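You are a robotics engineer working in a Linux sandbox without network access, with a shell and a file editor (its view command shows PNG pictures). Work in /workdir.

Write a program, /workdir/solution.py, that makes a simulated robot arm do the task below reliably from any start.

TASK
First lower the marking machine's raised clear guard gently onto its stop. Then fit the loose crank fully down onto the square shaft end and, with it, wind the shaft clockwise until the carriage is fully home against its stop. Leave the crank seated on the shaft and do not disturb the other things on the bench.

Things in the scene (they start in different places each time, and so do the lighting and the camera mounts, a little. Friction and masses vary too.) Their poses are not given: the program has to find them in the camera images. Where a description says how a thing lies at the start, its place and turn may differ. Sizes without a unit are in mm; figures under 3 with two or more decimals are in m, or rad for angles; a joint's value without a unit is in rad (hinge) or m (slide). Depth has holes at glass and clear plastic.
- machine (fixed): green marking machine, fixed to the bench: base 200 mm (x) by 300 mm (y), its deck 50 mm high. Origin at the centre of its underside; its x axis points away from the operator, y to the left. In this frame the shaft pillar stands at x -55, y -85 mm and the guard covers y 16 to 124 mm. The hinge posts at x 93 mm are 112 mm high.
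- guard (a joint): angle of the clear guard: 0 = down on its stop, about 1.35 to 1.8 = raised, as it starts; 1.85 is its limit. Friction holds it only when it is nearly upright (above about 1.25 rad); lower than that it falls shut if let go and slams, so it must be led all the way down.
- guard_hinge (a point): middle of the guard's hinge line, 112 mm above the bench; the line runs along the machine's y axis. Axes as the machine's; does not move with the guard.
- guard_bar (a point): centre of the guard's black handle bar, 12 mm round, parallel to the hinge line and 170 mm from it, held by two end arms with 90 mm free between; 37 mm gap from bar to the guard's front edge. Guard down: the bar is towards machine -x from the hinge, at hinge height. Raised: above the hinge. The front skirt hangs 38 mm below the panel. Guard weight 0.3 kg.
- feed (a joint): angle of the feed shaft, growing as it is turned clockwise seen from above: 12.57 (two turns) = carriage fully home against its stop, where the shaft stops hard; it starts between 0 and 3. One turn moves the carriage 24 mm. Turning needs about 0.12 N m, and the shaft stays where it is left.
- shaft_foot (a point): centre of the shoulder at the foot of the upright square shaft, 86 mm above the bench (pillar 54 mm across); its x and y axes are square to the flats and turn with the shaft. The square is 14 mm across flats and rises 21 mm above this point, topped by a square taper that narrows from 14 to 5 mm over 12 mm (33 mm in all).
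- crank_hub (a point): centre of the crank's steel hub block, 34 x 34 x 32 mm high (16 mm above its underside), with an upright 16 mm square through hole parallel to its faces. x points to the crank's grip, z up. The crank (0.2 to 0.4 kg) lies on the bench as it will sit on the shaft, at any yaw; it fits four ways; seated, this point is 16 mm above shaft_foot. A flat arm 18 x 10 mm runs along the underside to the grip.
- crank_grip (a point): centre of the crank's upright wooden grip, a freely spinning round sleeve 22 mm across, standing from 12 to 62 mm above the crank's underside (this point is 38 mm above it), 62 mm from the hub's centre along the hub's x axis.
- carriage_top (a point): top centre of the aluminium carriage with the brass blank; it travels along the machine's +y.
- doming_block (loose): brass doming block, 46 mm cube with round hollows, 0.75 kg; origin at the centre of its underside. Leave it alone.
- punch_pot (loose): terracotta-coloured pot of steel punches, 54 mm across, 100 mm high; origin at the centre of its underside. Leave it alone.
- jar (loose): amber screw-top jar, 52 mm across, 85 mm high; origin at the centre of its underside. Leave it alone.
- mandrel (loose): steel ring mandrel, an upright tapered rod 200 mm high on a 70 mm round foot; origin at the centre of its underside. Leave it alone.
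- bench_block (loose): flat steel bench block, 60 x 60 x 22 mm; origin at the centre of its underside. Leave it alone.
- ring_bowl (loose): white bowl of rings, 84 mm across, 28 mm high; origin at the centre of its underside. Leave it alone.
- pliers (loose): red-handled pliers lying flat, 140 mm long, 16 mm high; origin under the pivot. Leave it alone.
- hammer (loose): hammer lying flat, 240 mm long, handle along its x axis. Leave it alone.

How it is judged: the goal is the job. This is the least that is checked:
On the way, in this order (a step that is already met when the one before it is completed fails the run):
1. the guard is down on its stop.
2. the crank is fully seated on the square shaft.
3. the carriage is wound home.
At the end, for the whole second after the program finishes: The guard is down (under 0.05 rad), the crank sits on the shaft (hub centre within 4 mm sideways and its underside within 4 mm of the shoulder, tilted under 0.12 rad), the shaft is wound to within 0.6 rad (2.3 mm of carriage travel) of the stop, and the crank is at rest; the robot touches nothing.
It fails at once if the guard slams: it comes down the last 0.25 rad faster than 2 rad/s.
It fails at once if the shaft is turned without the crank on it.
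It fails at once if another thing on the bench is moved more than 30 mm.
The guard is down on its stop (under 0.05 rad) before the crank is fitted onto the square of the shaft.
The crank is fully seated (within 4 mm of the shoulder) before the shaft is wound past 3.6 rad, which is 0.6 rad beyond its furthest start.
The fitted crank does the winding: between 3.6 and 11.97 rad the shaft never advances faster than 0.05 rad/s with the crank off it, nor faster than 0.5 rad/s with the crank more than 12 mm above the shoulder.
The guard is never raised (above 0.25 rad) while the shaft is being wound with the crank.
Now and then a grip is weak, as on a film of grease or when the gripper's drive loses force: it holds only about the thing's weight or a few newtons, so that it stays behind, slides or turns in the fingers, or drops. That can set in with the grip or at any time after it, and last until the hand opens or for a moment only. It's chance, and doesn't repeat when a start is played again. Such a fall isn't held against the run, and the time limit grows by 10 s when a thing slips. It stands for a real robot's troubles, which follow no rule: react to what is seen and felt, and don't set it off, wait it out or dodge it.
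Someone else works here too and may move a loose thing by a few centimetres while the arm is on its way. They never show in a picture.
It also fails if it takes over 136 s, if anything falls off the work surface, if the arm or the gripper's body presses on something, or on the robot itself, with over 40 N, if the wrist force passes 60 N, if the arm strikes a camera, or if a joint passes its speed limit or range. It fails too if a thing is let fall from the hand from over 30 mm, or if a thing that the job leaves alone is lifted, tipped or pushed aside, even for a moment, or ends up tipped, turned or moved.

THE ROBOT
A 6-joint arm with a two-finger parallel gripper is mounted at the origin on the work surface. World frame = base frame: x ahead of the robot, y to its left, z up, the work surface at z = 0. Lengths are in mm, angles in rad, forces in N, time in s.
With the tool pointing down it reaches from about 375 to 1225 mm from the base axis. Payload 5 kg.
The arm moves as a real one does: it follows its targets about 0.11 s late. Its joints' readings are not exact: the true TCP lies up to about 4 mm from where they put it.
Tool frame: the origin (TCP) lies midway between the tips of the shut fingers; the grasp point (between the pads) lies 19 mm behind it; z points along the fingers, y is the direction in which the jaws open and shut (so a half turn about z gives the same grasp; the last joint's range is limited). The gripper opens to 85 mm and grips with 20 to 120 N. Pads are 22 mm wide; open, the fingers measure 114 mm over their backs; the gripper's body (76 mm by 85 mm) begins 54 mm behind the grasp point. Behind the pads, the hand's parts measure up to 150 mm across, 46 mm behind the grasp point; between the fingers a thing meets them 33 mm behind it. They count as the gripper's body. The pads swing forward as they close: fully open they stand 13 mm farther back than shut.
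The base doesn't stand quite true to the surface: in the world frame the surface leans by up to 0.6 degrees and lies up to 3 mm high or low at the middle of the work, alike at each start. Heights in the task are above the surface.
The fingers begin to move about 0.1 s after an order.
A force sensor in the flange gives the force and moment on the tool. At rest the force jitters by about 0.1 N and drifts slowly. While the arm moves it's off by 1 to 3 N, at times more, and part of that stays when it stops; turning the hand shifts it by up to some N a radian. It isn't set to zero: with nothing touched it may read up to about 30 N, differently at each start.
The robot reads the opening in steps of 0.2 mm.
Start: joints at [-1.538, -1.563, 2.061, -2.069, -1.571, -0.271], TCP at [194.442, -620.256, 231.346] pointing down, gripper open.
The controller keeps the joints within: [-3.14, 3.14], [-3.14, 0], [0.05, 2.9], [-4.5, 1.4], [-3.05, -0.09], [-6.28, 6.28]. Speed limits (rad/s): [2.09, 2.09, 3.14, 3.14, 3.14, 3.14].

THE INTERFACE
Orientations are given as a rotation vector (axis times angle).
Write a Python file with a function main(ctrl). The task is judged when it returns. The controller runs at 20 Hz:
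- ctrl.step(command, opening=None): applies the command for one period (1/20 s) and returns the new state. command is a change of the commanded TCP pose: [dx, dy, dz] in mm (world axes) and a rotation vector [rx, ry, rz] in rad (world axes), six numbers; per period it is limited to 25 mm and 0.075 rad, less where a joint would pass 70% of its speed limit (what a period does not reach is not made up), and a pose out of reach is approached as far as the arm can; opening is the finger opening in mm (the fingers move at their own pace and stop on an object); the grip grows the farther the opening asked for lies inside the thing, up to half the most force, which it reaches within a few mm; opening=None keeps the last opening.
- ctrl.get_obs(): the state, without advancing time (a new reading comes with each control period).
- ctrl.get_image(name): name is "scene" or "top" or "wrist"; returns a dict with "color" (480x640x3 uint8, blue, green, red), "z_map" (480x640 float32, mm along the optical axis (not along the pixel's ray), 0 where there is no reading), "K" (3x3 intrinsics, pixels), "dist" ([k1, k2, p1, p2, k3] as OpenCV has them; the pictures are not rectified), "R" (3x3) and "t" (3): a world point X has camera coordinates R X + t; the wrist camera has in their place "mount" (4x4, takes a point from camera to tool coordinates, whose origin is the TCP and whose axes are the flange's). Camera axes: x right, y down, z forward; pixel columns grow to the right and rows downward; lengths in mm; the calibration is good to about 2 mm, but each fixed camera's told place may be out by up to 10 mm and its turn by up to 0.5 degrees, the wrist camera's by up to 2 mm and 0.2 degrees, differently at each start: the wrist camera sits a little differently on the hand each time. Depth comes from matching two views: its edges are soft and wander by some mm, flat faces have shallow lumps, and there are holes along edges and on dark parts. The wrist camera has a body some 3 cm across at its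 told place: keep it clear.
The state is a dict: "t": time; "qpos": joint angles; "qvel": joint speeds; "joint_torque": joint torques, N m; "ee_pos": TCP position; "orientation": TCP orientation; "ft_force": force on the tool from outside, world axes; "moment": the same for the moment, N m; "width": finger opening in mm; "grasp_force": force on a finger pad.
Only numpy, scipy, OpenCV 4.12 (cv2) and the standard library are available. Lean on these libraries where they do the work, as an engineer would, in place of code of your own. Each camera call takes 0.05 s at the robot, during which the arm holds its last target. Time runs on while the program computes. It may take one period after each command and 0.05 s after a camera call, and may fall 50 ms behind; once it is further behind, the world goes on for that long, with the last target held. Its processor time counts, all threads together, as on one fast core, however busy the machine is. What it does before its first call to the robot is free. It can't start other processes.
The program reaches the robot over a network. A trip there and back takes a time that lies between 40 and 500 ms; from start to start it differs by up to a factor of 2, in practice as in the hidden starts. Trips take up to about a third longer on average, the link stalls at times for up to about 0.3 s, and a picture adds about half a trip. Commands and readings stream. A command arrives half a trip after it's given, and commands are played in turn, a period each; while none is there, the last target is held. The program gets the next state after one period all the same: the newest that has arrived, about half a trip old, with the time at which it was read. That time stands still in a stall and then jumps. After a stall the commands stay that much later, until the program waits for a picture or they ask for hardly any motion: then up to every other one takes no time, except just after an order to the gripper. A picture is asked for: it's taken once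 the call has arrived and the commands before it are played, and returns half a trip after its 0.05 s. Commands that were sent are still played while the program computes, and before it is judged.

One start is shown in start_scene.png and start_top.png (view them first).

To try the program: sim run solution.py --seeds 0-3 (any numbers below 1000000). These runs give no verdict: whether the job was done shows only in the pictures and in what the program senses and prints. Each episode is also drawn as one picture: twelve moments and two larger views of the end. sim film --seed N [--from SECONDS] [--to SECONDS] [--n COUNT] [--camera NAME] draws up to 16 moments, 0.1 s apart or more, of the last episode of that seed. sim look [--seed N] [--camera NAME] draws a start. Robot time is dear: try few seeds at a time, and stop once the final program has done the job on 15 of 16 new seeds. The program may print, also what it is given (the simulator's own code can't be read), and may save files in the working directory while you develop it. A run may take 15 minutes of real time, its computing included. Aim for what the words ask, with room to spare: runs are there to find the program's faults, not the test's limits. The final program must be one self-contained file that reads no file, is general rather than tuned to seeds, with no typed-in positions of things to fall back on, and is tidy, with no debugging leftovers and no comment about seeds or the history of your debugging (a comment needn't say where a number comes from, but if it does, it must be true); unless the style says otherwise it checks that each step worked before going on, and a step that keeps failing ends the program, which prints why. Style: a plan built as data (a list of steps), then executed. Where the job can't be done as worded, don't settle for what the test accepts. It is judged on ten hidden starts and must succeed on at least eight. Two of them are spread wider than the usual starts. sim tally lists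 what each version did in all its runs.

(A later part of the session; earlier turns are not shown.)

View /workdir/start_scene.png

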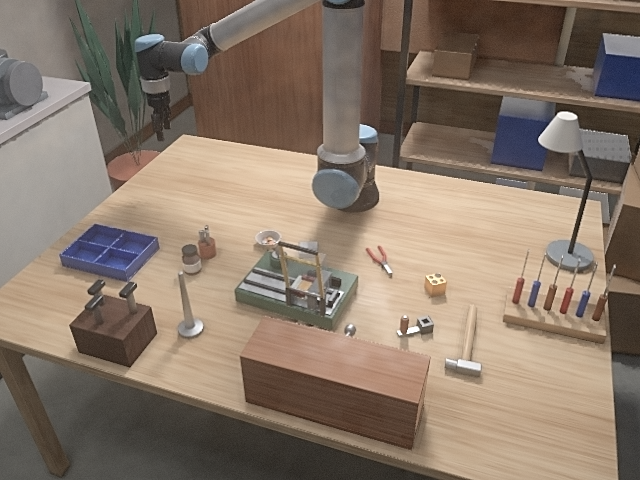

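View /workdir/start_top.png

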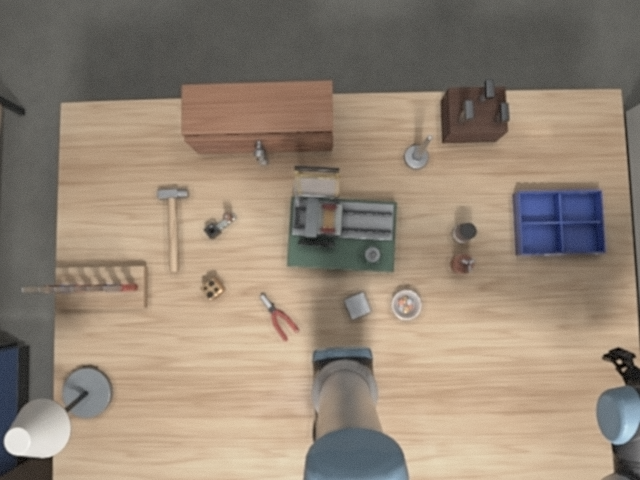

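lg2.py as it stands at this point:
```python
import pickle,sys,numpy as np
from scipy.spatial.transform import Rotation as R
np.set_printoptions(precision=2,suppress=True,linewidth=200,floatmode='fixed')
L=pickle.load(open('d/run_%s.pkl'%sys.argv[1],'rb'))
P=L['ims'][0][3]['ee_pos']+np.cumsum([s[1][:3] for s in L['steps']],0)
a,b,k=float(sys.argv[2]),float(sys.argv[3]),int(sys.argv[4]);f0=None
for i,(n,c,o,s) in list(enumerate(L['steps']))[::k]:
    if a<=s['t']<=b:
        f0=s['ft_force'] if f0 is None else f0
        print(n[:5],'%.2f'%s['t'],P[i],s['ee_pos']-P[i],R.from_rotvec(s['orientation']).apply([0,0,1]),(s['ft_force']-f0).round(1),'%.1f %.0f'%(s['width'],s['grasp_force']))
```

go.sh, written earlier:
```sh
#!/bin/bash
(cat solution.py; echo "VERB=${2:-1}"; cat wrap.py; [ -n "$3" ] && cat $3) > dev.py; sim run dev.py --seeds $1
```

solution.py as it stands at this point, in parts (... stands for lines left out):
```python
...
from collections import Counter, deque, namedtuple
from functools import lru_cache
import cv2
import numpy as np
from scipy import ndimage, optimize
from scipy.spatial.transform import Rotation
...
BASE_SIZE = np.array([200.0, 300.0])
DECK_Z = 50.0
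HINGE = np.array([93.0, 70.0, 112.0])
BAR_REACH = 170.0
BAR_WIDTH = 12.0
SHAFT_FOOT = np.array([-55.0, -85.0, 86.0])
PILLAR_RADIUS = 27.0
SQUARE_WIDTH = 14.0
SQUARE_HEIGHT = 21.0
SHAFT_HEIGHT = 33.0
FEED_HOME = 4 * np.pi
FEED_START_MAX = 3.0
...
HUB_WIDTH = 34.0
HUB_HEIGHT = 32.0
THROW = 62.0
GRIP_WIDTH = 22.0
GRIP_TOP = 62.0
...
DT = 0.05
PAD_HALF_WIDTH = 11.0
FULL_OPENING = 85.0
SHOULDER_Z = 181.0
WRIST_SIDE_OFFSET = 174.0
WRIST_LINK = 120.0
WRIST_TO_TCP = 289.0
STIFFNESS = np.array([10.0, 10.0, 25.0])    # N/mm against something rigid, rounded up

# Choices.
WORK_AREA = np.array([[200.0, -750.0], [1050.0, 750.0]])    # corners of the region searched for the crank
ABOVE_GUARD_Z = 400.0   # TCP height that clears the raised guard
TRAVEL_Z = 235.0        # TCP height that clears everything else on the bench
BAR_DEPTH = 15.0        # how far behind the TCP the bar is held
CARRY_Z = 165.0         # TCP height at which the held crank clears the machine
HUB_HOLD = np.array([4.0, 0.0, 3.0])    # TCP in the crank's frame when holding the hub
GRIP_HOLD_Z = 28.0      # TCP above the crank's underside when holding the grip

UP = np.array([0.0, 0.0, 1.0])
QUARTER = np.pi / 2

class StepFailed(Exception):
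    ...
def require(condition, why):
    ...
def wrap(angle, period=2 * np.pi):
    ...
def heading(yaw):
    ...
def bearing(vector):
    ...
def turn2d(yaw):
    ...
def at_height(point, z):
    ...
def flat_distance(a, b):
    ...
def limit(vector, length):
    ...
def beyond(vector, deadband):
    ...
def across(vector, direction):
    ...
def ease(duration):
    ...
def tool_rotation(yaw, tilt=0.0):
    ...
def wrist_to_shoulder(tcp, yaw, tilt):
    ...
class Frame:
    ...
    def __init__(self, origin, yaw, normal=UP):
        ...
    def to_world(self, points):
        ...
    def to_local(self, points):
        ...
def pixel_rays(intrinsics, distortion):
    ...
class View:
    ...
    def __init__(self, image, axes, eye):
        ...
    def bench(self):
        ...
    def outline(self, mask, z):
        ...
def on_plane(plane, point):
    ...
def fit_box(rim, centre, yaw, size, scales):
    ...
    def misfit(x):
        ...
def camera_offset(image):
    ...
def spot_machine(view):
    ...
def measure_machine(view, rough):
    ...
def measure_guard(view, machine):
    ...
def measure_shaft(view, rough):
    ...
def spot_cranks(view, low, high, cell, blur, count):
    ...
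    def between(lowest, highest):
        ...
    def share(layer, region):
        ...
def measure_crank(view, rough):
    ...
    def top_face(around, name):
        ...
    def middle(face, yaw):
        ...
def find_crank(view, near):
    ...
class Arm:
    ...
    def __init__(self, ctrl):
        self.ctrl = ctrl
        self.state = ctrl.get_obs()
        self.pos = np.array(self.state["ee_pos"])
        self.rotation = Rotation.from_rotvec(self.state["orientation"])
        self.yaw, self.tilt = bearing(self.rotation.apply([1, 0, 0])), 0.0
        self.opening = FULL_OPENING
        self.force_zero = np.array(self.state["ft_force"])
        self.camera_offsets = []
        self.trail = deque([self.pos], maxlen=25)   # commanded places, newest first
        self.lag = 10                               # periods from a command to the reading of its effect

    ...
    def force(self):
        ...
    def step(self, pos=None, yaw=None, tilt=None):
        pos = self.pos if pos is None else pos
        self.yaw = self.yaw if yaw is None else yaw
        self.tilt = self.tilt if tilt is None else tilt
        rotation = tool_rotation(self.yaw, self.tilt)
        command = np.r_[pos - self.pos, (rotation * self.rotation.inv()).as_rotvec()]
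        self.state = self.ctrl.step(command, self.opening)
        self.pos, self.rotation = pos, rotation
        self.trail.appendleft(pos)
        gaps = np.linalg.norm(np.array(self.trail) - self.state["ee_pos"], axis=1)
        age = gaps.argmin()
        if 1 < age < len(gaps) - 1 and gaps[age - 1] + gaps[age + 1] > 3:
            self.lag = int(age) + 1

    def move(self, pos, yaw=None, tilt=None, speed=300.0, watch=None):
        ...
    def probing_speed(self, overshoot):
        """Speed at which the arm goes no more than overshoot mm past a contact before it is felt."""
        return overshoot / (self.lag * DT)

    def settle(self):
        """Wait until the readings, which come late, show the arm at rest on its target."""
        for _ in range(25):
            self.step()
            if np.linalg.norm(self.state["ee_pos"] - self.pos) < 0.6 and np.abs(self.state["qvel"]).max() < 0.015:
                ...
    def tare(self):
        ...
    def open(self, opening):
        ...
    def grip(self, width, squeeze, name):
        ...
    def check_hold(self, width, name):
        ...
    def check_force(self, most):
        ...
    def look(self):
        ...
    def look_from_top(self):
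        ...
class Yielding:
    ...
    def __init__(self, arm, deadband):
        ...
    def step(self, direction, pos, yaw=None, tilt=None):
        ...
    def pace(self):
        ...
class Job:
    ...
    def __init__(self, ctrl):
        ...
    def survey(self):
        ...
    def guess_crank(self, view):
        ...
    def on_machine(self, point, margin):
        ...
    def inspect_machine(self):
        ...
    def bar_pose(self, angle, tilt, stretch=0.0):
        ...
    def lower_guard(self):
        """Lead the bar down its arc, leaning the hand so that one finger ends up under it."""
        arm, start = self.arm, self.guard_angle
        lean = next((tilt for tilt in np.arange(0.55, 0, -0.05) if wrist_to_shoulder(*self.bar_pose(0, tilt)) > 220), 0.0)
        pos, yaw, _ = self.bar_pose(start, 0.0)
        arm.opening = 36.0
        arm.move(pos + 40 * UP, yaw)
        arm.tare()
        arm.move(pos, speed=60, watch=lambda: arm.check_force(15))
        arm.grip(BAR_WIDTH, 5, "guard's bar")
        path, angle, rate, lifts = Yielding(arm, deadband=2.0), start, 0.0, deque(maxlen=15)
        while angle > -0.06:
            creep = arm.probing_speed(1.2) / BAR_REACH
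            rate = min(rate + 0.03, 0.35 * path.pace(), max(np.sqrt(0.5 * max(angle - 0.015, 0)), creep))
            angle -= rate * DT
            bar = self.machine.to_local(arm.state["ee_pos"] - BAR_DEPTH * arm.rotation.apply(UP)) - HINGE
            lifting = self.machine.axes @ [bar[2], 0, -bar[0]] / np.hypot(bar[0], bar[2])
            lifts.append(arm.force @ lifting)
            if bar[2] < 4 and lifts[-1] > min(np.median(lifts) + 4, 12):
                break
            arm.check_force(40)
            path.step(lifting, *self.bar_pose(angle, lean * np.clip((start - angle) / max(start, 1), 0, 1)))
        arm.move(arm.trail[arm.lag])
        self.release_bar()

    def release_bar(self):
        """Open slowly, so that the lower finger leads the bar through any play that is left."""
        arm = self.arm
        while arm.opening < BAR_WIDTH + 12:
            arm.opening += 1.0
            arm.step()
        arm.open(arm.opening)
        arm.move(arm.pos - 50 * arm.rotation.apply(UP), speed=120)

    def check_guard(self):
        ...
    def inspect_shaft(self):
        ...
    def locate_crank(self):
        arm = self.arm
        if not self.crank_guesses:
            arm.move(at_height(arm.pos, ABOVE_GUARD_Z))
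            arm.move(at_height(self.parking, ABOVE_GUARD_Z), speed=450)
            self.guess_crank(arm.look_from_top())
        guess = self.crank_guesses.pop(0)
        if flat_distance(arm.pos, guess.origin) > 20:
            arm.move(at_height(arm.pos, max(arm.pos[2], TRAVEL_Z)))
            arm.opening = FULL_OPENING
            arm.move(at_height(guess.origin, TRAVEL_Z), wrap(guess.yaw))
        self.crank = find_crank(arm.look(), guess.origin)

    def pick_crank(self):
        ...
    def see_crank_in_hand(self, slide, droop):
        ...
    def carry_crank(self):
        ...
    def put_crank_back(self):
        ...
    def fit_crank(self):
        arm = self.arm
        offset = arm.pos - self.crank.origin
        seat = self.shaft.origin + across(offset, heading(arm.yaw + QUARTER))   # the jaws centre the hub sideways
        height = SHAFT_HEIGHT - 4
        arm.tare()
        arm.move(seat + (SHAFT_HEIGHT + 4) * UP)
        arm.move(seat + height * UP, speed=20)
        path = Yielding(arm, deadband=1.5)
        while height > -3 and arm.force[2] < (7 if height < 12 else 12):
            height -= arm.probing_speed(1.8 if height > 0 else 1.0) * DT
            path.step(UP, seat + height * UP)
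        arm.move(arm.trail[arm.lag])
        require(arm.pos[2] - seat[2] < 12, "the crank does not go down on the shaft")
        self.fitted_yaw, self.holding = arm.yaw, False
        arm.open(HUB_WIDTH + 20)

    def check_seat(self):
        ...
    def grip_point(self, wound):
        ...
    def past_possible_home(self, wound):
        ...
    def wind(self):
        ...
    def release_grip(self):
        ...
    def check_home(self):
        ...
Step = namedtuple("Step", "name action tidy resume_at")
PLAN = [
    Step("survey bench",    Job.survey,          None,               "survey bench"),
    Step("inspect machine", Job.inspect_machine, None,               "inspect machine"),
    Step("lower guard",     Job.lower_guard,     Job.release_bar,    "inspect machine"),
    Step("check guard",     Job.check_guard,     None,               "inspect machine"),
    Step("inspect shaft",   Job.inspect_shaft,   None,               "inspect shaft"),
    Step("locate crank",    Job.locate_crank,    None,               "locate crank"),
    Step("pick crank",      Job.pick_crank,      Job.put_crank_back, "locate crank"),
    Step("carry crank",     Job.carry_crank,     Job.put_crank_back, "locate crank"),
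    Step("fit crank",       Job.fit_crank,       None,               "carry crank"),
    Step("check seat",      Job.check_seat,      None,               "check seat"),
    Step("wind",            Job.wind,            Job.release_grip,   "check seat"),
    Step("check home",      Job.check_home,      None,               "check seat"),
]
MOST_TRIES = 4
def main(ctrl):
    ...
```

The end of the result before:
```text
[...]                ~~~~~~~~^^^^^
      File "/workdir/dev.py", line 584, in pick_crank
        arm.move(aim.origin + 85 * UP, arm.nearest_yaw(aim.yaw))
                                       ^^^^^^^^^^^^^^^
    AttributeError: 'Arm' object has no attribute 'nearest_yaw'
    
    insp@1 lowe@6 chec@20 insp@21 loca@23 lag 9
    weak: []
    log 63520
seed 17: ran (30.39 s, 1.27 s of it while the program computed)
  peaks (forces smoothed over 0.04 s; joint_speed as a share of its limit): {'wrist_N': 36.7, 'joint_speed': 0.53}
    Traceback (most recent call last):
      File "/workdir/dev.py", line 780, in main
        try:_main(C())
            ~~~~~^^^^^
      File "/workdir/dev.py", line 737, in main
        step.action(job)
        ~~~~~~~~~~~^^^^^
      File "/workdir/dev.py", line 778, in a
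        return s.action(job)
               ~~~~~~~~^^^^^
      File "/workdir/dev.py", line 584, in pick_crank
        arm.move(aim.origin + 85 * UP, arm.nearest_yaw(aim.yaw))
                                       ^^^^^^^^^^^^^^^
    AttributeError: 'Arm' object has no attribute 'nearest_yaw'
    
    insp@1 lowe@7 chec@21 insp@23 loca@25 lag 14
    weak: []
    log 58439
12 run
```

```bash
cd /workdir; python3 lg2.py 26611 9.5 21 4 | cut -c7-; python3 lg2.py 5421 20.5 23.5 2| cut -c7-
cat > chk.py <<'E'
import re,sys
s=open('solution.py').read();compile(s,'s','exec')
for a in set(re.findall(r'\b(?:arm|self|Job|path|view)\.(\w+)',s)):
    if not re.search(r'def %s\b|self\.%s\b[^=\n(]*= '%(a,a),s): print('MISSING',a);sys.exit(1)
import solution,dis,builtins,types
def walk(c):
    for i in dis.get_instructions(c):
        if i.opname=='LOAD_GLOBAL' and not hasattr(solution,i.argval) and not hasattr(builtins,i.argval):print('MISSING',i.argval);sys.exit(1)
    for k in c.co_consts:
        if isinstance(k,types.CodeType):walk(k)
walk(compile(s,'s','exec'))
E
sed -i '2i python3 chk.py || exit' go.sh
```

```text
9.67 [674.45  76.20 269.00] [ 0.04 -0.01 26.02] [ 0.00 -0.00 -1.00] [0.00 0.00 0.00] 36.0 0
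9.87 [674.45  76.20 269.00] [ 0.00 -0.00 14.36] [-0.00  0.00 -1.00] [-0.70 -0.20 -0.70] 36.0 0
10.06 [674.45  76.20 269.00] [-0.04 -0.00  4.98] [-0.00  0.00 -1.00] [ 0.10 -0.30 -0.50] 36.0 0
10.28 [674.45  76.20 269.00] [-0.06  0.00  0.18] [-0.00  0.00 -1.00] [-0.50 -0.40 -0.00] 36.0 0
10.47 [674.45  76.20 269.00] [ 0.03 -0.00  0.03] [ 0.00 -0.00 -1.00] [0.40 0.40 9.00] 10.4 38
10.63 [674.45  76.20 269.00] [0.13 0.01 0.20] [ 0.00  0.00 -1.00] [-0.20  0.10  1.60] 10.0 62
10.87 [673.01  75.89 269.09] [1.58 0.33 0.10] [ 0.00  0.00 -1.00] [-0.50 -0.20  1.60] 10.0 62
11.09 [667.69  74.74 269.31] [ 6.89  1.48 -0.12] [ 0.00  0.00 -1.00] [-0.20  0.20  1.60] 10.0 62
11.29 [658.50  72.74 269.27] [16.00  3.39 -0.07] [ 0.00  0.00 -1.00] [ 0.40 -0.10  1.40] 10.0 62
11.48 [647.25  70.30 268.46] [25.05  5.35  0.86] [ 0.01  0.00 -1.00] [ 1.00 -0.70  0.60] 10.0 62
11.68 [636.08  67.87 266.84] [30.19  6.46  2.66] [ 0.02  0.00 -1.00] [ 2.30 -0.40 -0.50] 10.0 62
11.89 [625.06  65.43 264.38] [30.97  6.69  4.80] [ 0.04  0.01 -1.00] [ 3.90  0.10 -3.30] 10.0 62
12.07 [614.24  63.03 261.08] [32.07  6.98  7.32] [ 0.06  0.01 -1.00] [ 4.20 -0.70 -4.20] 10.0 61
12.25 [603.66  60.73 257.08] [32.50  7.06  9.92] [ 0.08  0.02 -1.00] [2.60 1.30 2.40] 10.0 62
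12.41 [593.37  58.51 252.33] [34.16  7.37 12.96] [ 0.10  0.02 -0.99] [3.60 1.00 0.50] 10.0 61
12.57 [583.45  56.33 246.81] [35.57  7.66 16.26] [ 0.12  0.03 -0.99] [4.20 2.40 2.80] 10.0 61
12.84 [573.91  54.27 240.63] [33.23  7.07 18.57] [ 0.14  0.03 -0.99] [2.40 3.50 5.90] 10.0 61
13.05 [565.70  52.56 234.59] [32.31  6.83 20.54] [ 0.16  0.04 -0.99] [0.20 1.70 6.00] 10.0 61
13.28 [557.27  50.69 227.23] [29.49  6.20 22.06] [ 0.19  0.04 -0.98] [-0.50  2.40  7.40] 10.0 61
13.48 [549.19  48.85 219.12] [27.49  5.85 23.82] [ 0.21  0.05 -0.98] [1.90 0.50 1.40] 10.0 61
13.65 [541.74  47.16 210.58] [27.55  5.92 27.14] [ 0.23  0.05 -0.97] [-0.40  0.60  7.10] 10.0 61
13.82 [534.83  45.68 201.56] [27.40  5.86 30.39] [ 0.25  0.05 -0.97] [-0.40 -1.00  5.40] 10.0 61
14.05 [528.58  44.30 191.86] [24.27  5.14 31.20] [ 0.27  0.06 -0.96] [-0.30  0.20  5.50] 10.0 61
14.28 [523.11  43.04 181.65] [20.77  4.39 31.58] [ 0.30  0.06 -0.95] [-3.20  0.60  7.30] 10.0 61
14.49 [518.12  41.90 171.25] [18.40  3.90 32.62] [ 0.32  0.07 -0.94] [-4.70 -0.60  7.20] 10.0 61
14.67 [514.02  40.93 160.40] [16.96  3.65 35.10] [ 0.34  0.07 -0.94] [ 2.60 -1.00  2.70] 10.0 60
14.89 [510.57  40.15 149.33] [13.95  2.97 34.75] [ 0.36  0.08 -0.93] [-0.20 -0.70  4.10] 10.0 61
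15.05 [508.11  39.57 138.16] [12.38  2.63 37.79] [ 0.38  0.08 -0.92] [-3.80 -1.90  5.50] 10.0 61
15.28 [506.42  39.16 128.42] [ 8.97  1.87 35.34] [ 0.40  0.09 -0.91] [ 0.70 -0.10  3.50] 10.0 60
15.48 [505.50  38.91 120.27] [ 6.19  1.27 31.99] [ 0.43  0.09 -0.90] [-1.30 -1.60  4.50] 10.0 61
15.69 [505.17  38.81 113.76] [ 3.71  0.71 26.82] [ 0.45  0.10 -0.89] [-2.70 -1.40  2.70] 10.0 61
15.88 [505.05  38.76 108.99] [ 2.05  0.34 21.90] [ 0.46  0.10 -0.88] [-1.10 -0.90  3.00] 10.0 61
16.05 [504.99  38.74 105.99] [ 1.24  0.13 17.70] [ 0.48  0.10 -0.87] [-6.30 -2.40  3.40] 10.0 61
16.29 [504.99  38.73 104.90] [ 0.53 -0.08 10.34] [ 0.49  0.11 -0.87] [-0.10 -1.80  2.20] 10.0 61
16.47 [505.00  38.70 104.56] [ 0.36 -0.11  6.13] [ 0.50  0.11 -0.86] [ 0.30 -2.50  2.30] 10.0 61
16.68 [505.03  38.72 104.22] [ 0.30 -0.15  3.60] [ 0.50  0.11 -0.86] [-0.80 -1.70  3.00] 10.0 61
16.87 [504.93  38.68 103.89] [ 0.32 -0.14  1.90] [ 0.51  0.11 -0.86] [-1.00 -2.40  3.20] 10.0 61
17.05 [504.99  38.67 103.55] [ 0.28 -0.12  1.56] [ 0.51  0.11 -0.85] [-1.50 -2.40  3.40] 10.0 61
17.24 [505.01  38.67 103.21] [ 0.26 -0.13  1.56] [ 0.51  0.11 -0.85] [-1.70 -2.10  3.40] 10.0 61
17.48 [505.02  38.68 102.87] [ 0.25 -0.14  1.49] [ 0.51  0.11 -0.85] [-1.70 -2.20  3.70] 10.0 61
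17.65 [504.99  38.68 102.53] [ 0.28 -0.15  1.60] [ 0.51  0.11 -0.85] [-1.10 -1.40  3.40] 10.0 61
17.83 [505.00  38.67 102.19] [ 0.27 -0.14  1.61] [ 0.51  0.11 -0.85] [-1.90 -1.40  3.70] 10.0 61
18.04 [505.02  38.66 101.85] [ 0.27 -0.13  1.59] [ 0.51  0.11 -0.85] [-2.00 -1.80  3.30] 10.0 61
18.22 [505.01  38.66 101.51] [ 0.28 -0.13  1.64] [ 0.51  0.11 -0.85] [-2.00 -1.90  3.40] 10.0 61
18.46 [504.99  38.66 101.16] [ 0.29 -0.13  1.59] [ 0.51  0.11 -0.85] [-1.40 -1.90  3.50] 10.0 61
18.68 [505.01  38.66 100.82] [ 0.29 -0.14  1.54] [ 0.51  0.11 -0.85] [-1.50 -1.80  3.50] 10.0 61
18.89 [505.02  38.66 100.48] [ 0.29 -0.13  1.53] [ 0.51  0.11 -0.85] [-0.30 -1.60  2.80] 10.0 61
19.09 [505.00  38.64 100.14] [ 0.35 -0.13  1.61] [ 0.51  0.11 -0.85] [-5.50 -1.20  9.00] 10.0 62
19.29 [504.99  38.66 101.34] [ 0.42 -0.15  0.25] [ 0.51  0.11 -0.85] [-14.90  -1.20  20.10] 10.0 63
19.49 [504.99  38.66 101.34] [ 0.49 -0.15  0.04] [ 0.51  0.11 -0.85] [-20.80  -0.70  27.30] 10.0 65
19.68 [504.99  38.66 101.34] [ 0.55 -0.16 -0.11] [ 0.51  0.11 -0.85] [-29.50  -0.60  37.10] 10.0 66
19.88 [504.99  38.66 101.34] [ 0.34 -0.12  0.31] [ 0.51  0.11 -0.85] [-3.00 -0.90  6.00] 10.0 62
20.09 [504.99  38.66 101.34] [ 0.29 -0.14  0.32] [ 0.51  0.11 -0.85] [ 0.30 -0.80  0.60] 11.5 13
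20.28 [504.99  38.66 101.34] [ 0.00 -0.01  0.01] [ 0.51  0.11 -0.85] [-0.30 -0.10  0.10] 14.9 0
20.31 [504.99  38.66 101.34] [-0.00 -0.00  0.01] [ 0.51  0.11 -0.85] [-0.30 -0.30  0.00] 15.8 0
20.68 [504.67  38.59 101.87] [ 0.32  0.07 -0.53] [ 0.51  0.11 -0.85] [-0.20 -0.20 -0.00] 22.9 0
20.87 [497.77  37.09 113.40] [  7.23   1.57 -12.06] [ 0.51  0.11 -0.85] [-0.40 -0.00  0.30] 24.0 0
20.52 [486.23 104.41 100.60] [ 0.41 -0.04  1.64] [ 0.52  0.09 -0.85] [0.00 0.00 0.00] 9.8 68
20.52 [486.21 104.40 100.44] [ 0.43 -0.03  1.80] [ 0.52  0.09 -0.85] [0.00 0.00 0.00] 9.8 68
20.79 [486.21 104.40 100.28] [ 0.42 -0.04  1.58] [ 0.52  0.09 -0.85] [ 0.50  0.50 -0.10] 9.8 68
20.89 [486.22 104.40 100.12] [ 0.41 -0.05  1.58] [ 0.52  0.09 -0.85] [0.40 0.80 0.30] 9.8 68
21.02 [486.23 104.41  99.96] [ 0.40 -0.05  1.53] [ 0.52  0.09 -0.85] [0.40 0.60 0.40] 9.8 68
21.10 [486.22 104.41  99.80] [ 0.40 -0.05  1.56] [ 0.52  0.09 -0.85] [0.00 0.80 0.40] 9.8 68
21.20 [486.22 104.40  99.64] [ 0.41 -0.05  1.57] [ 0.52  0.09 -0.85] [0.40 0.70 0.30] 9.8 68
21.30 [486.23 104.40  99.48] [ 0.40 -0.05  1.57] [ 0.52  0.09 -0.85] [0.50 0.70 0.40] 9.8 68
21.40 [486.24 104.40  99.32] [ 0.39 -0.05  1.59] [ 0.52  0.09 -0.85] [0.80 0.80 0.40] 9.8 68
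21.49 [486.24 104.40  99.16] [ 0.39 -0.04  1.60] [ 0.52  0.09 -0.85] [0.70 0.70 0.20] 9.8 68
21.61 [486.25 104.40  99.00] [ 0.38 -0.04  1.57] [ 0.52  0.09 -0.85] [0.50 0.70 0.10] 9.8 68
21.71 [486.23 104.40  98.84] [ 0.39 -0.03  1.57] [ 0.52  0.09 -0.85] [0.20 0.80 0.30] 9.8 68
21.74 [486.23 104.40  98.68] [ 0.39 -0.04  1.68] [ 0.52  0.09 -0.85] [0.50 0.90 0.40] 9.8 68
21.83 [486.24 104.40  98.52] [ 0.39 -0.04  1.69] [ 0.52  0.09 -0.85] [0.50 0.90 0.40] 9.8 68
21.99 [486.23 104.40  98.36] [ 0.41 -0.04  1.63] [ 0.52  0.09 -0.85] [ 2.10  1.10 -0.20] 9.8 68
22.07 [486.22 104.40  98.20] [ 0.46 -0.04  1.68] [ 0.52  0.09 -0.85] [-2.50  0.70  4.70] 9.8 69
22.17 [486.23 104.40  99.40] [ 0.47 -0.04  0.40] [ 0.52  0.09 -0.85] [-6.50  0.20  9.60] 9.8 70
22.31 [486.23 104.40  99.40] [ 0.52 -0.04  0.31] [ 0.52  0.09 -0.85] [-12.20  -0.00  16.40] 9.8 71
22.41 [486.23 104.40  99.40] [ 0.54 -0.04  0.24] [ 0.52  0.09 -0.85] [-16.00  -0.20  20.70] 9.8 71
22.48 [486.23 104.40  99.40] [ 0.56 -0.04  0.19] [ 0.52  0.09 -0.85] [-18.50  -0.40  24.00] 9.8 72
22.57 [486.23 104.40  99.40] [ 0.58 -0.04  0.10] [ 0.52  0.09 -0.85] [-15.00  -0.10  21.00] 9.8 72
22.68 [486.23 104.40  99.40] [ 0.61 -0.04 -0.02] [ 0.52  0.09 -0.85] [-21.80  -0.70  28.80] 9.8 73
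22.82 [486.23 104.40  99.40] [ 0.55 -0.04  0.11] [ 0.52  0.09 -0.85] [-13.60  -0.50  18.30] 9.8 72
22.90 [486.23 104.40  99.40] [ 0.43 -0.03  0.37] [ 0.52  0.09 -0.85] [2.00 0.80 0.30] 9.8 69
23.00 [486.23 104.40  99.40] [ 0.43 -0.04  0.45] [ 0.52  0.09 -0.85] [ 4.10  1.30 -1.80] 9.8 68
23.07 [486.23 104.40  99.40] [ 0.42 -0.04  0.42] [ 0.52  0.09 -0.85] [ 1.00  0.70 -0.40] 10.9 29
23.18 [486.23 104.40  99.40] [ 0.24 -0.05  0.25] [ 0.52  0.09 -0.85] [ 1.20  0.40 -3.70] 12.9 0
23.29 [486.23 104.40  99.40] [ 0.01 -0.00  0.01] [ 0.52  0.09 -0.85] [ 1.70  0.70 -3.60] 14.9 0
23.39 [486.23 104.40  99.40] [-0.00  0.00 -0.00] [ 0.52  0.09 -0.85] [ 1.80  0.50 -3.40] 16.9 0
23.50 [486.23 104.40  99.40] [-0.00  0.00  0.00] [ 0.52  0.09 -0.85] [ 1.80  0.60 -3.40] 18.9 0
```

```bash
cd /workdir; python3 - <<'E'
s=open('solution.py').read()
def between(a,b,new):
    global s
    i=s.index(a);j=s.index(b,i) if b else len(s);s=s[:i]+new+s[j:]
between("        path, angle, rate, lifts","        arm.open(arm.opening)",'''        path, angle, rate = Yielding(arm, deadband=2.0), start, 0.0
        while angle > HANDOVER_ANGLE:
            rate = min(rate + 0.03, 0.35 * path.pace(), np.sqrt(0.4 * (angle - HANDOVER_ANGLE)))
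            angle -= rate * DT
            bar = self.machine.to_local(arm.state["ee_pos"] - BAR_DEPTH * arm.rotation.apply(UP)) - HINGE
            tangent = self.machine.axes @ [bar[2], 0, -bar[0]] / np.hypot(bar[0], bar[2])
            path.step(tangent, *self.bar_pose(angle, lean * (start - angle) / start))
        arm.settle()
        self.release_bar()

    def release_bar(self):
        """Open slowly: the bar rides the lower finger the last few mm down to the stop."""
        arm = self.arm
        while arm.opening < BAR_WIDTH + 14:
            arm.opening += 0.5
            arm.step()
''')
s=s.replace("np.arange(0.55, 0, -0.05) if wrist_to_shoulder(*self.bar_pose(0, tilt)) > 220), 0.0)","np.arange(0.55, 0.2, -0.05) if wrist_to_shoulder(*self.bar_pose(0, tilt)) > 220), 0.2)")
s=s.replace("BAR_DEPTH = 15.0        # how far behind the TCP the bar is held\n","BAR_DEPTH = 17.0        # how far behind the TCP the bar is held\nHANDOVER_ANGLE = 0.025  # guard angle at which the arm stops and the opening fingers take over\n")
s=s.replace('''before it is felt."""
        return overshoot / (self.lag * DT)
''','''before it is felt."""
        return 0.0 if self.stale > 1 else overshoot / (self.lag * DT)

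    def nearest_yaw(self, yaw):
        """The same heading, reached by the shorter turn if the last joint has room for it."""
        nearest = self.yaw + wrap(yaw - self.yaw)
        return nearest if abs(nearest) < 4.0 else wrap(yaw)
''')
s=s.replace("""        self.state = self.ctrl.step(command, self.opening)
""","""        state = self.ctrl.step(command, self.opening)
        self.stale = self.stale + 1 if state["t"] == self.state["t"] else 0
        self.state = state
""")
s=s.replace("        self.lag = 10 ","        self.stale = 0                              # periods without a new reading\n        self.lag = 10 ")
s=s.replace("1.8 if height > 0 else 1.0","1.6 if height > 1 else 0.8").replace("TRAVEL_Z), wrap(guess.yaw))","TRAVEL_Z), arm.nearest_yaw(guess.yaw))")
open('solution.py','w').write(s)
E
./go.sh 6 0 | grep -v 'drawn\|printed' | tee o.txt; grep -q Done o.txt && ./go.sh 8-17 0 | grep -v 'drawn\|printed'
```

```text
seed 6: ran (79.29 s, 1.47 s of it while the program computed)
  peaks (forces smoothed over 0.04 s; joint_speed as a share of its limit): {'wrist_N': 15.7, 'joint_speed': 0.5}
    Done: guard down, crank seated, carriage home.
    wound 10.82 end-vs-machine 0.135 seat [0.14 0.82 0.03] guard 0.000
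    insp@1 lowe@7 chec@20 insp@22 loca@24 pick@29 carr@35 fit@39 chec@53 wind@55 chec@76 lag 12
    weak: []
    log 24668
1 run
seed 8: ran (90.17 s, 1.82 s of it while the program computed)
  peaks (forces smoothed over 0.04 s; joint_speed as a share of its limit): {'wrist_N': 17.35, 'joint_speed': 0.44}; upsets: ['crank was moved 16 mm at 29.9 s']
    Done: guard down, crank seated, carriage home.
    wound 11.46 end-vs-machine 0.121 seat [1.19 0.84 0.15] guard -0.007
    insp@2 lowe@7 chec@21 insp@22 loca@25 pick@29 carr@37 fit@41 chec@59 wind@61 chec@86 lag 14
    weak: []
    log 5421
seed 9: ran (78.43 s, 1.56 s of it while the program computed)
  peaks (forces smoothed over 0.04 s; joint_speed as a share of its limit): {'wrist_N': 14.77, 'joint_speed': 0.45}; upsets: ['crank was moved 22 mm at 24.3 s']
    Done: guard down, crank seated, carriage home.
    wound 10.00 end-vs-machine 0.155 seat [ 0.58 -0.35 -0.07] guard 0.010
    insp@2 lowe@7 chec@21 insp@23 loca@25 pick@28 carr@34 fit@38 chec@53 wind@55 chec@75 lag 12
    weak: []
    log 58383
seed 10: ran (79.07 s, 1.52 s of it while the program computed)
  peaks (forces smoothed over 0.04 s; joint_speed as a share of its limit): {'wrist_N': 16.01, 'joint_speed': 0.53}
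    Done: guard down, crank seated, carriage home.
    wound 12.31 end-vs-machine 0.145 seat [0.5  0.63 0.05] guard 0.004
    insp@1 lowe@6 chec@18 insp@20 loca@22 pick@27 carr@33 fit@38 chec@50 wind@52 chec@76 lag 11
    weak: []
    log 19862
seed 11: ran (65.9 s, 1.46 s of it while the program computed)
  peaks (forces smoothed over 0.04 s; joint_speed as a share of its limit): {'wrist_N': 15.19, 'joint_speed': 0.53}
    Done: guard down, crank seated, carriage home.
    wound 9.93 end-vs-machine 0.162 seat [0.02 0.62 0.12] guard -0.000
    insp@1 lowe@6 chec@18 insp@19 loca@21 pick@24 carr@29 fit@32 chec@43 wind@44 chec@63 lag 11
    weak: []
    log 60346
seed 12: ran (79.59 s, 1.47 s of it while the program computed)
  peaks (forces smoothed over 0.04 s; joint_speed as a share of its limit): {'wrist_N': 28.04, 'joint_speed': 0.53}
    Done: guard down, crank seated, carriage home.
    wound 12.01 end-vs-machine 0.159 seat [-0.6   0.24  0.14] guard -0.002
    insp@1 lowe@6 chec@18 insp@20 loca@22 pick@27 carr@33 fit@37 chec@50 wind@52 chec@76 lag 13
    weak: []
    log 37700
seed 13: ran (86.04 s, 1.93 s of it while the program computed)
  peaks (forces smoothed over 0.04 s; joint_speed as a share of its limit): {'wrist_N': 21.52, 'joint_speed': 0.54}; upsets: ['crank was moved 32 mm at 22.1 s']
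    34.5 s: 'pick crank' failed: the crank has slipped in the fingers
    Done: guard down, crank seated, carriage home.
    wound 9.89 end-vs-machine 0.140 seat [ 0.03 -0.43  0.19] guard 0.000
    insp@1 lowe@7 chec@19 insp@20 loca@23 pick@28 carr@44 fit@48 chec@61 wind@63 chec@83 lag 14
    weak: []
    log 59139
seed 14: ran (92.32 s, 1.98 s of it while the program computed)
  peaks (forces smoothed over 0.04 s; joint_speed as a share of its limit): {'wrist_N': 13.51, 'joint_speed': 0.38}
    37.0 s: 'pick crank' failed: the grip on the crank is weak
    Done: guard down, crank seated, carriage home.
    wound 11.00 end-vs-machine 0.095 seat [ 1.08 -1.51  0.03] guard -0.003
    insp@2 lowe@7 chec@20 insp@22 loca@24 pick@31 carr@47 fit@50 chec@65 wind@67 chec@88 lag 12
    weak: ['pick crank 37.0-37.1 31N']
    log 26611
seed 15: ran (73.71 s, 1.48 s of it while the program computed)
  peaks (forces smoothed over 0.04 s; joint_speed as a share of its limit): {'wrist_N': 21.17, 'joint_speed': 0.53}
    Done: guard down, crank seated, carriage home.
    wound 12.30 end-vs-machine 0.150 seat [-0.61  0.39  0.23] guard -0.006
    insp@1 lowe@6 chec@18 insp@20 loca@22 pick@25 carr@30 fit@34 chec@44 wind@46 chec@70 lag 11
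    weak: []
    log 52745
seed 16: ran (78.1 s, 1.51 s of it while the program computed)
  peaks (forces smoothed over 0.04 s; joint_speed as a share of its limit): {'wrist_N': 15.03, 'joint_speed': 0.55}; upsets: ['crank was moved 20 mm at 25.7 s']
    Done: guard down, crank seated, carriage home.
    wound 12.66 end-vs-machine 0.145 seat [-0.66 -1.28  0.16] guard 0.004
    insp@1 lowe@6 chec@18 insp@20 loca@22 pick@28 carr@33 fit@38 chec@50 wind@51 chec@75 lag 10
    weak: []
    log 63520
seed 17: ran (78.51 s, 1.42 s of it while the program computed)
  peaks (forces smoothed over 0.04 s; joint_speed as a share of its limit): {'wrist_N': 28.84, 'joint_speed': 0.51}
    Done: guard down, crank seated, carriage home.
    wound 11.51 end-vs-machine 0.112 seat [-1.47 -0.24  0.06] guard -0.001
    insp@1 lowe@7 chec@18 insp@20 loca@22 pick@26 carr@32 fit@35 chec@48 wind@50 chec@75 lag 12
    weak: []
    log 58439
10 run
```

```bash
cd /workdir; cp $(ls -t pics/film_*_16.png | head -1) end.png; cat > inj.py <<'E'

_step=Arm.step;_F={'on':False,'done':False,'n':0}
def _wrapstep(name,delay,slack,dur):
    i=[s.name for s in PLAN].index(name);act=PLAN[i].action
    def a(job):
        if not _F['done']:_F.update(on=True,done=True,n=-delay)
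        return act(job)
    PLAN[i]=PLAN[i]._replace(action=a)
    def step(self,*a,**k):
        o=self.opening
        if _F['on']:
            _F['n']+=1
            if _F['n']>0:
                if o>slack or _F['n']>dur:_F['on']=False
                else:self.opening=slack
        _step(self,*a,**k);self.opening=o
    Arm.step=step
E
(cat inj.py; echo "_wrapstep('carry crank',14,33.8,999);del PLAN[-2:]") > i1.py; ./go.sh 9-12 0 i1.py | grep -v 'printed'
```

View /workdir/end.png

```text
seed 9: ran (55.23 s, 1.55 s of it while the program computed)
  peaks (forces smoothed over 0.04 s; joint_speed as a share of its limit): {'wrist_N': 11.56, 'joint_speed': 0.47}; upsets: ['crank was moved 22 mm at 23.6 s']
    Done: guard down, crank seated, carriage home.
    wound -0.01 end-vs-machine -0.399 seat [ 0.6  -0.21 -0.18] guard 0.010
    insp@2 lowe@7 chec@20 insp@22 loca@24 pick@27 carr@33 fit@37 chec@52 lag 15
    weak: []
    log 58383
seed 10: ran (53.48 s, 1.51 s of it while the program computed)
  peaks (forces smoothed over 0.04 s; joint_speed as a share of its limit): {'wrist_N': 11.32, 'joint_speed': 0.53}
    Done: guard down, crank seated, carriage home.
    wound 0.00 end-vs-machine 0.401 seat [-0.11 -0.12  0.04] guard 0.004
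    insp@1 lowe@6 chec@18 insp@20 loca@22 pick@27 carr@33 fit@38 chec@50 lag 11
    weak: []
    log 19862
seed 11: ran (46.04 s, 1.52 s of it while the program computed)
  peaks (forces smoothed over 0.04 s; joint_speed as a share of its limit): {'wrist_N': 22.19, 'joint_speed': 0.53}
    Done: guard down, crank seated, carriage home.
    wound -0.00 end-vs-machine -0.345 seat [ 0.29 -0.09  0.18] guard 0.000
    insp@1 lowe@6 chec@18 insp@19 loca@21 pick@24 carr@29 fit@32 chec@43 lag 9
    weak: []
    log 60346
seed 12: ran (63.11 s, 1.95 s of it while the program computed)
  peaks (forces smoothed over 0.04 s; joint_speed as a share of its limit): {'wrist_N': 27.54, 'joint_speed': 0.51}
    32.5 s: 'pick crank' failed: the crank's hub is not seen
    Done: guard down, crank seated, carriage home.
    wound 0.00 end-vs-machine 0.699 seat [-0.03 -0.01  0.14] guard -0.002
    insp@1 lowe@6 chec@18 insp@20 loca@22 pick@27 carr@41 fit@46 chec@60 lag 10
    weak: ['pick crank 31.2-33.5 16N']
    log 37700
seed 9 drawn, picture: /workdir/pics/film_48_9.png
seed 10 drawn, picture: /workdir/pics/film_48_10.png
seed 11 drawn, picture: /workdir/pics/film_48_11.png
seed 12 drawn, picture: /workdir/pics/film_48_12.png
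4 run
```

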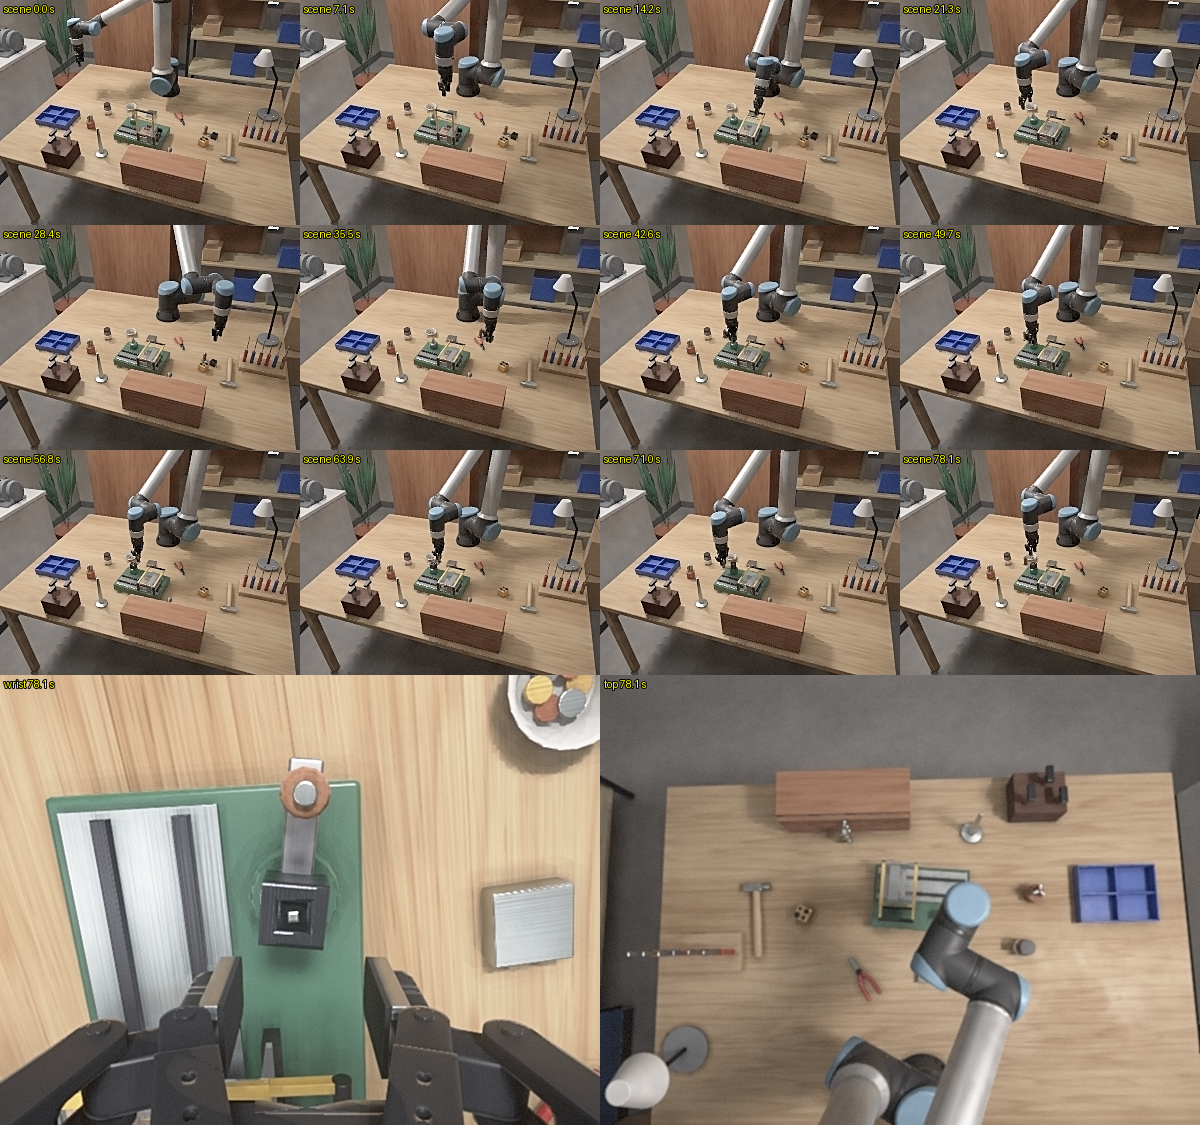

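```bash
cd /workdir; (cat inj.py; cat <<'E'
import random
_d=random.SystemRandom().randint(12,55);print('delay',_d)
_wrapstep('carry crank',_d,34.7,random.SystemRandom().choice([3,5,8]));del PLAN[-4:]
def _end(job):
    a=job.arm;p=np.array(a.state['ee_pos']);a.move(at_height(a.trail[a.lag+4],250));a.look();print('width',a.state['width']);raise SystemExit
PLAN[-1]=PLAN[-1]._replace(tidy=_end)
E
) > i2.py; ./go.sh 9-15 0 i2.py | grep  'seed\|delay\|failed\|width [0-9]\|log\|peaks' | tee o.txt; python3 - <<'E'
import re,cv2,numpy as np
o=[cv2.imread(f)[675:,:600] for f in re.findall(r'/workdir\S+png',open('/workdir/o.txt').read())]
o+=[o[0]*0]*(8-len(o));cv2.imwrite('/workdir/a.png',cv2.resize(np.vstack([np.hstack(o[:4]),np.hstack(o[4:])]),None,fx=.8,fy=.8))
E
```

View /workdir/a.png

```text
seed 9: ran (39.18 s, 1.45 s of it while the program computed)
  peaks (forces smoothed over 0.04 s; joint_speed as a share of its limit): {'wrist_N': 10.18, 'joint_speed': 0.46}; upsets: ['crank was moved 22 mm at 24.2 s']
    delay 51
    log 58383
seed 10: ran (39.5 s, 1.5 s of it while the program computed)
  peaks (forces smoothed over 0.04 s; joint_speed as a share of its limit): {'wrist_N': 9.81, 'joint_speed': 0.53}
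    delay 45
    35.7 s: 'carry crank' failed: the crank's hub is not between the fingers
    width 21.978
    log 19862
seed 11: ran (43.7 s, 1.97 s of it while the program computed)
  peaks (forces smoothed over 0.04 s; joint_speed as a share of its limit): {'wrist_N': 10.55, 'joint_speed': 0.53}
    delay 45
    29.2 s: 'pick crank' failed: the crank's hub is not seen
    40.6 s: 'carry crank' failed: the crank's hub is not between the fingers
    width 21.978
    log 60346
seed 12: ran (37.74 s, 1.52 s of it while the program computed)
  peaks (forces smoothed over 0.04 s; joint_speed as a share of its limit): {'wrist_N': 9.93, 'joint_speed': 0.53}
    delay 19
    34.2 s: 'carry crank' failed: the crank's hub is not between the fingers
    width 21.978
    log 37700
seed 13: ran (40.65 s, 1.45 s of it while the program computed)
  peaks (forces smoothed over 0.04 s; joint_speed as a share of its limit): {'wrist_N': 10.23, 'joint_speed': 0.54}; upsets: ['crank was moved 32 mm at 22.1 s']
    delay 25
    36.7 s: 'carry crank' failed: the crank's hub is not between the fingers
    width 21.978
    log 59139
seed 14: ran (42.02 s, 1.44 s of it while the program computed)
  peaks (forces smoothed over 0.04 s; joint_speed as a share of its limit): {'wrist_N': 9.15, 'joint_speed': 0.38}
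    delay 14
    38.4 s: 'carry crank' failed: the crank's hub is not between the fingers
    width 21.978
    log 26611
seed 15: ran (36.21 s, 1.42 s of it while the program computed)
  peaks (forces smoothed over 0.04 s; joint_speed as a share of its limit): {'wrist_N': 9.47, 'joint_speed': 0.53}
    delay 34
    33.0 s: 'carry crank' failed: the crank's hub is not between the fingers
    width 21.978
    log 52745
seed 9 drawn, picture: /workdir/pics/film_55_9.png
seed 10 drawn, picture: /workdir/pics/film_55_10.png
seed 11 drawn, picture: /workdir/pics/film_55_11.png
seed 12 drawn, picture: /workdir/pics/film_55_12.png
seed 13 drawn, picture: /workdir/pics/film_55_13.png
seed 14 drawn, picture: /workdir/pics/film_55_14.png
seed 15 drawn, picture: /workdir/pics/film_55_15.png
```

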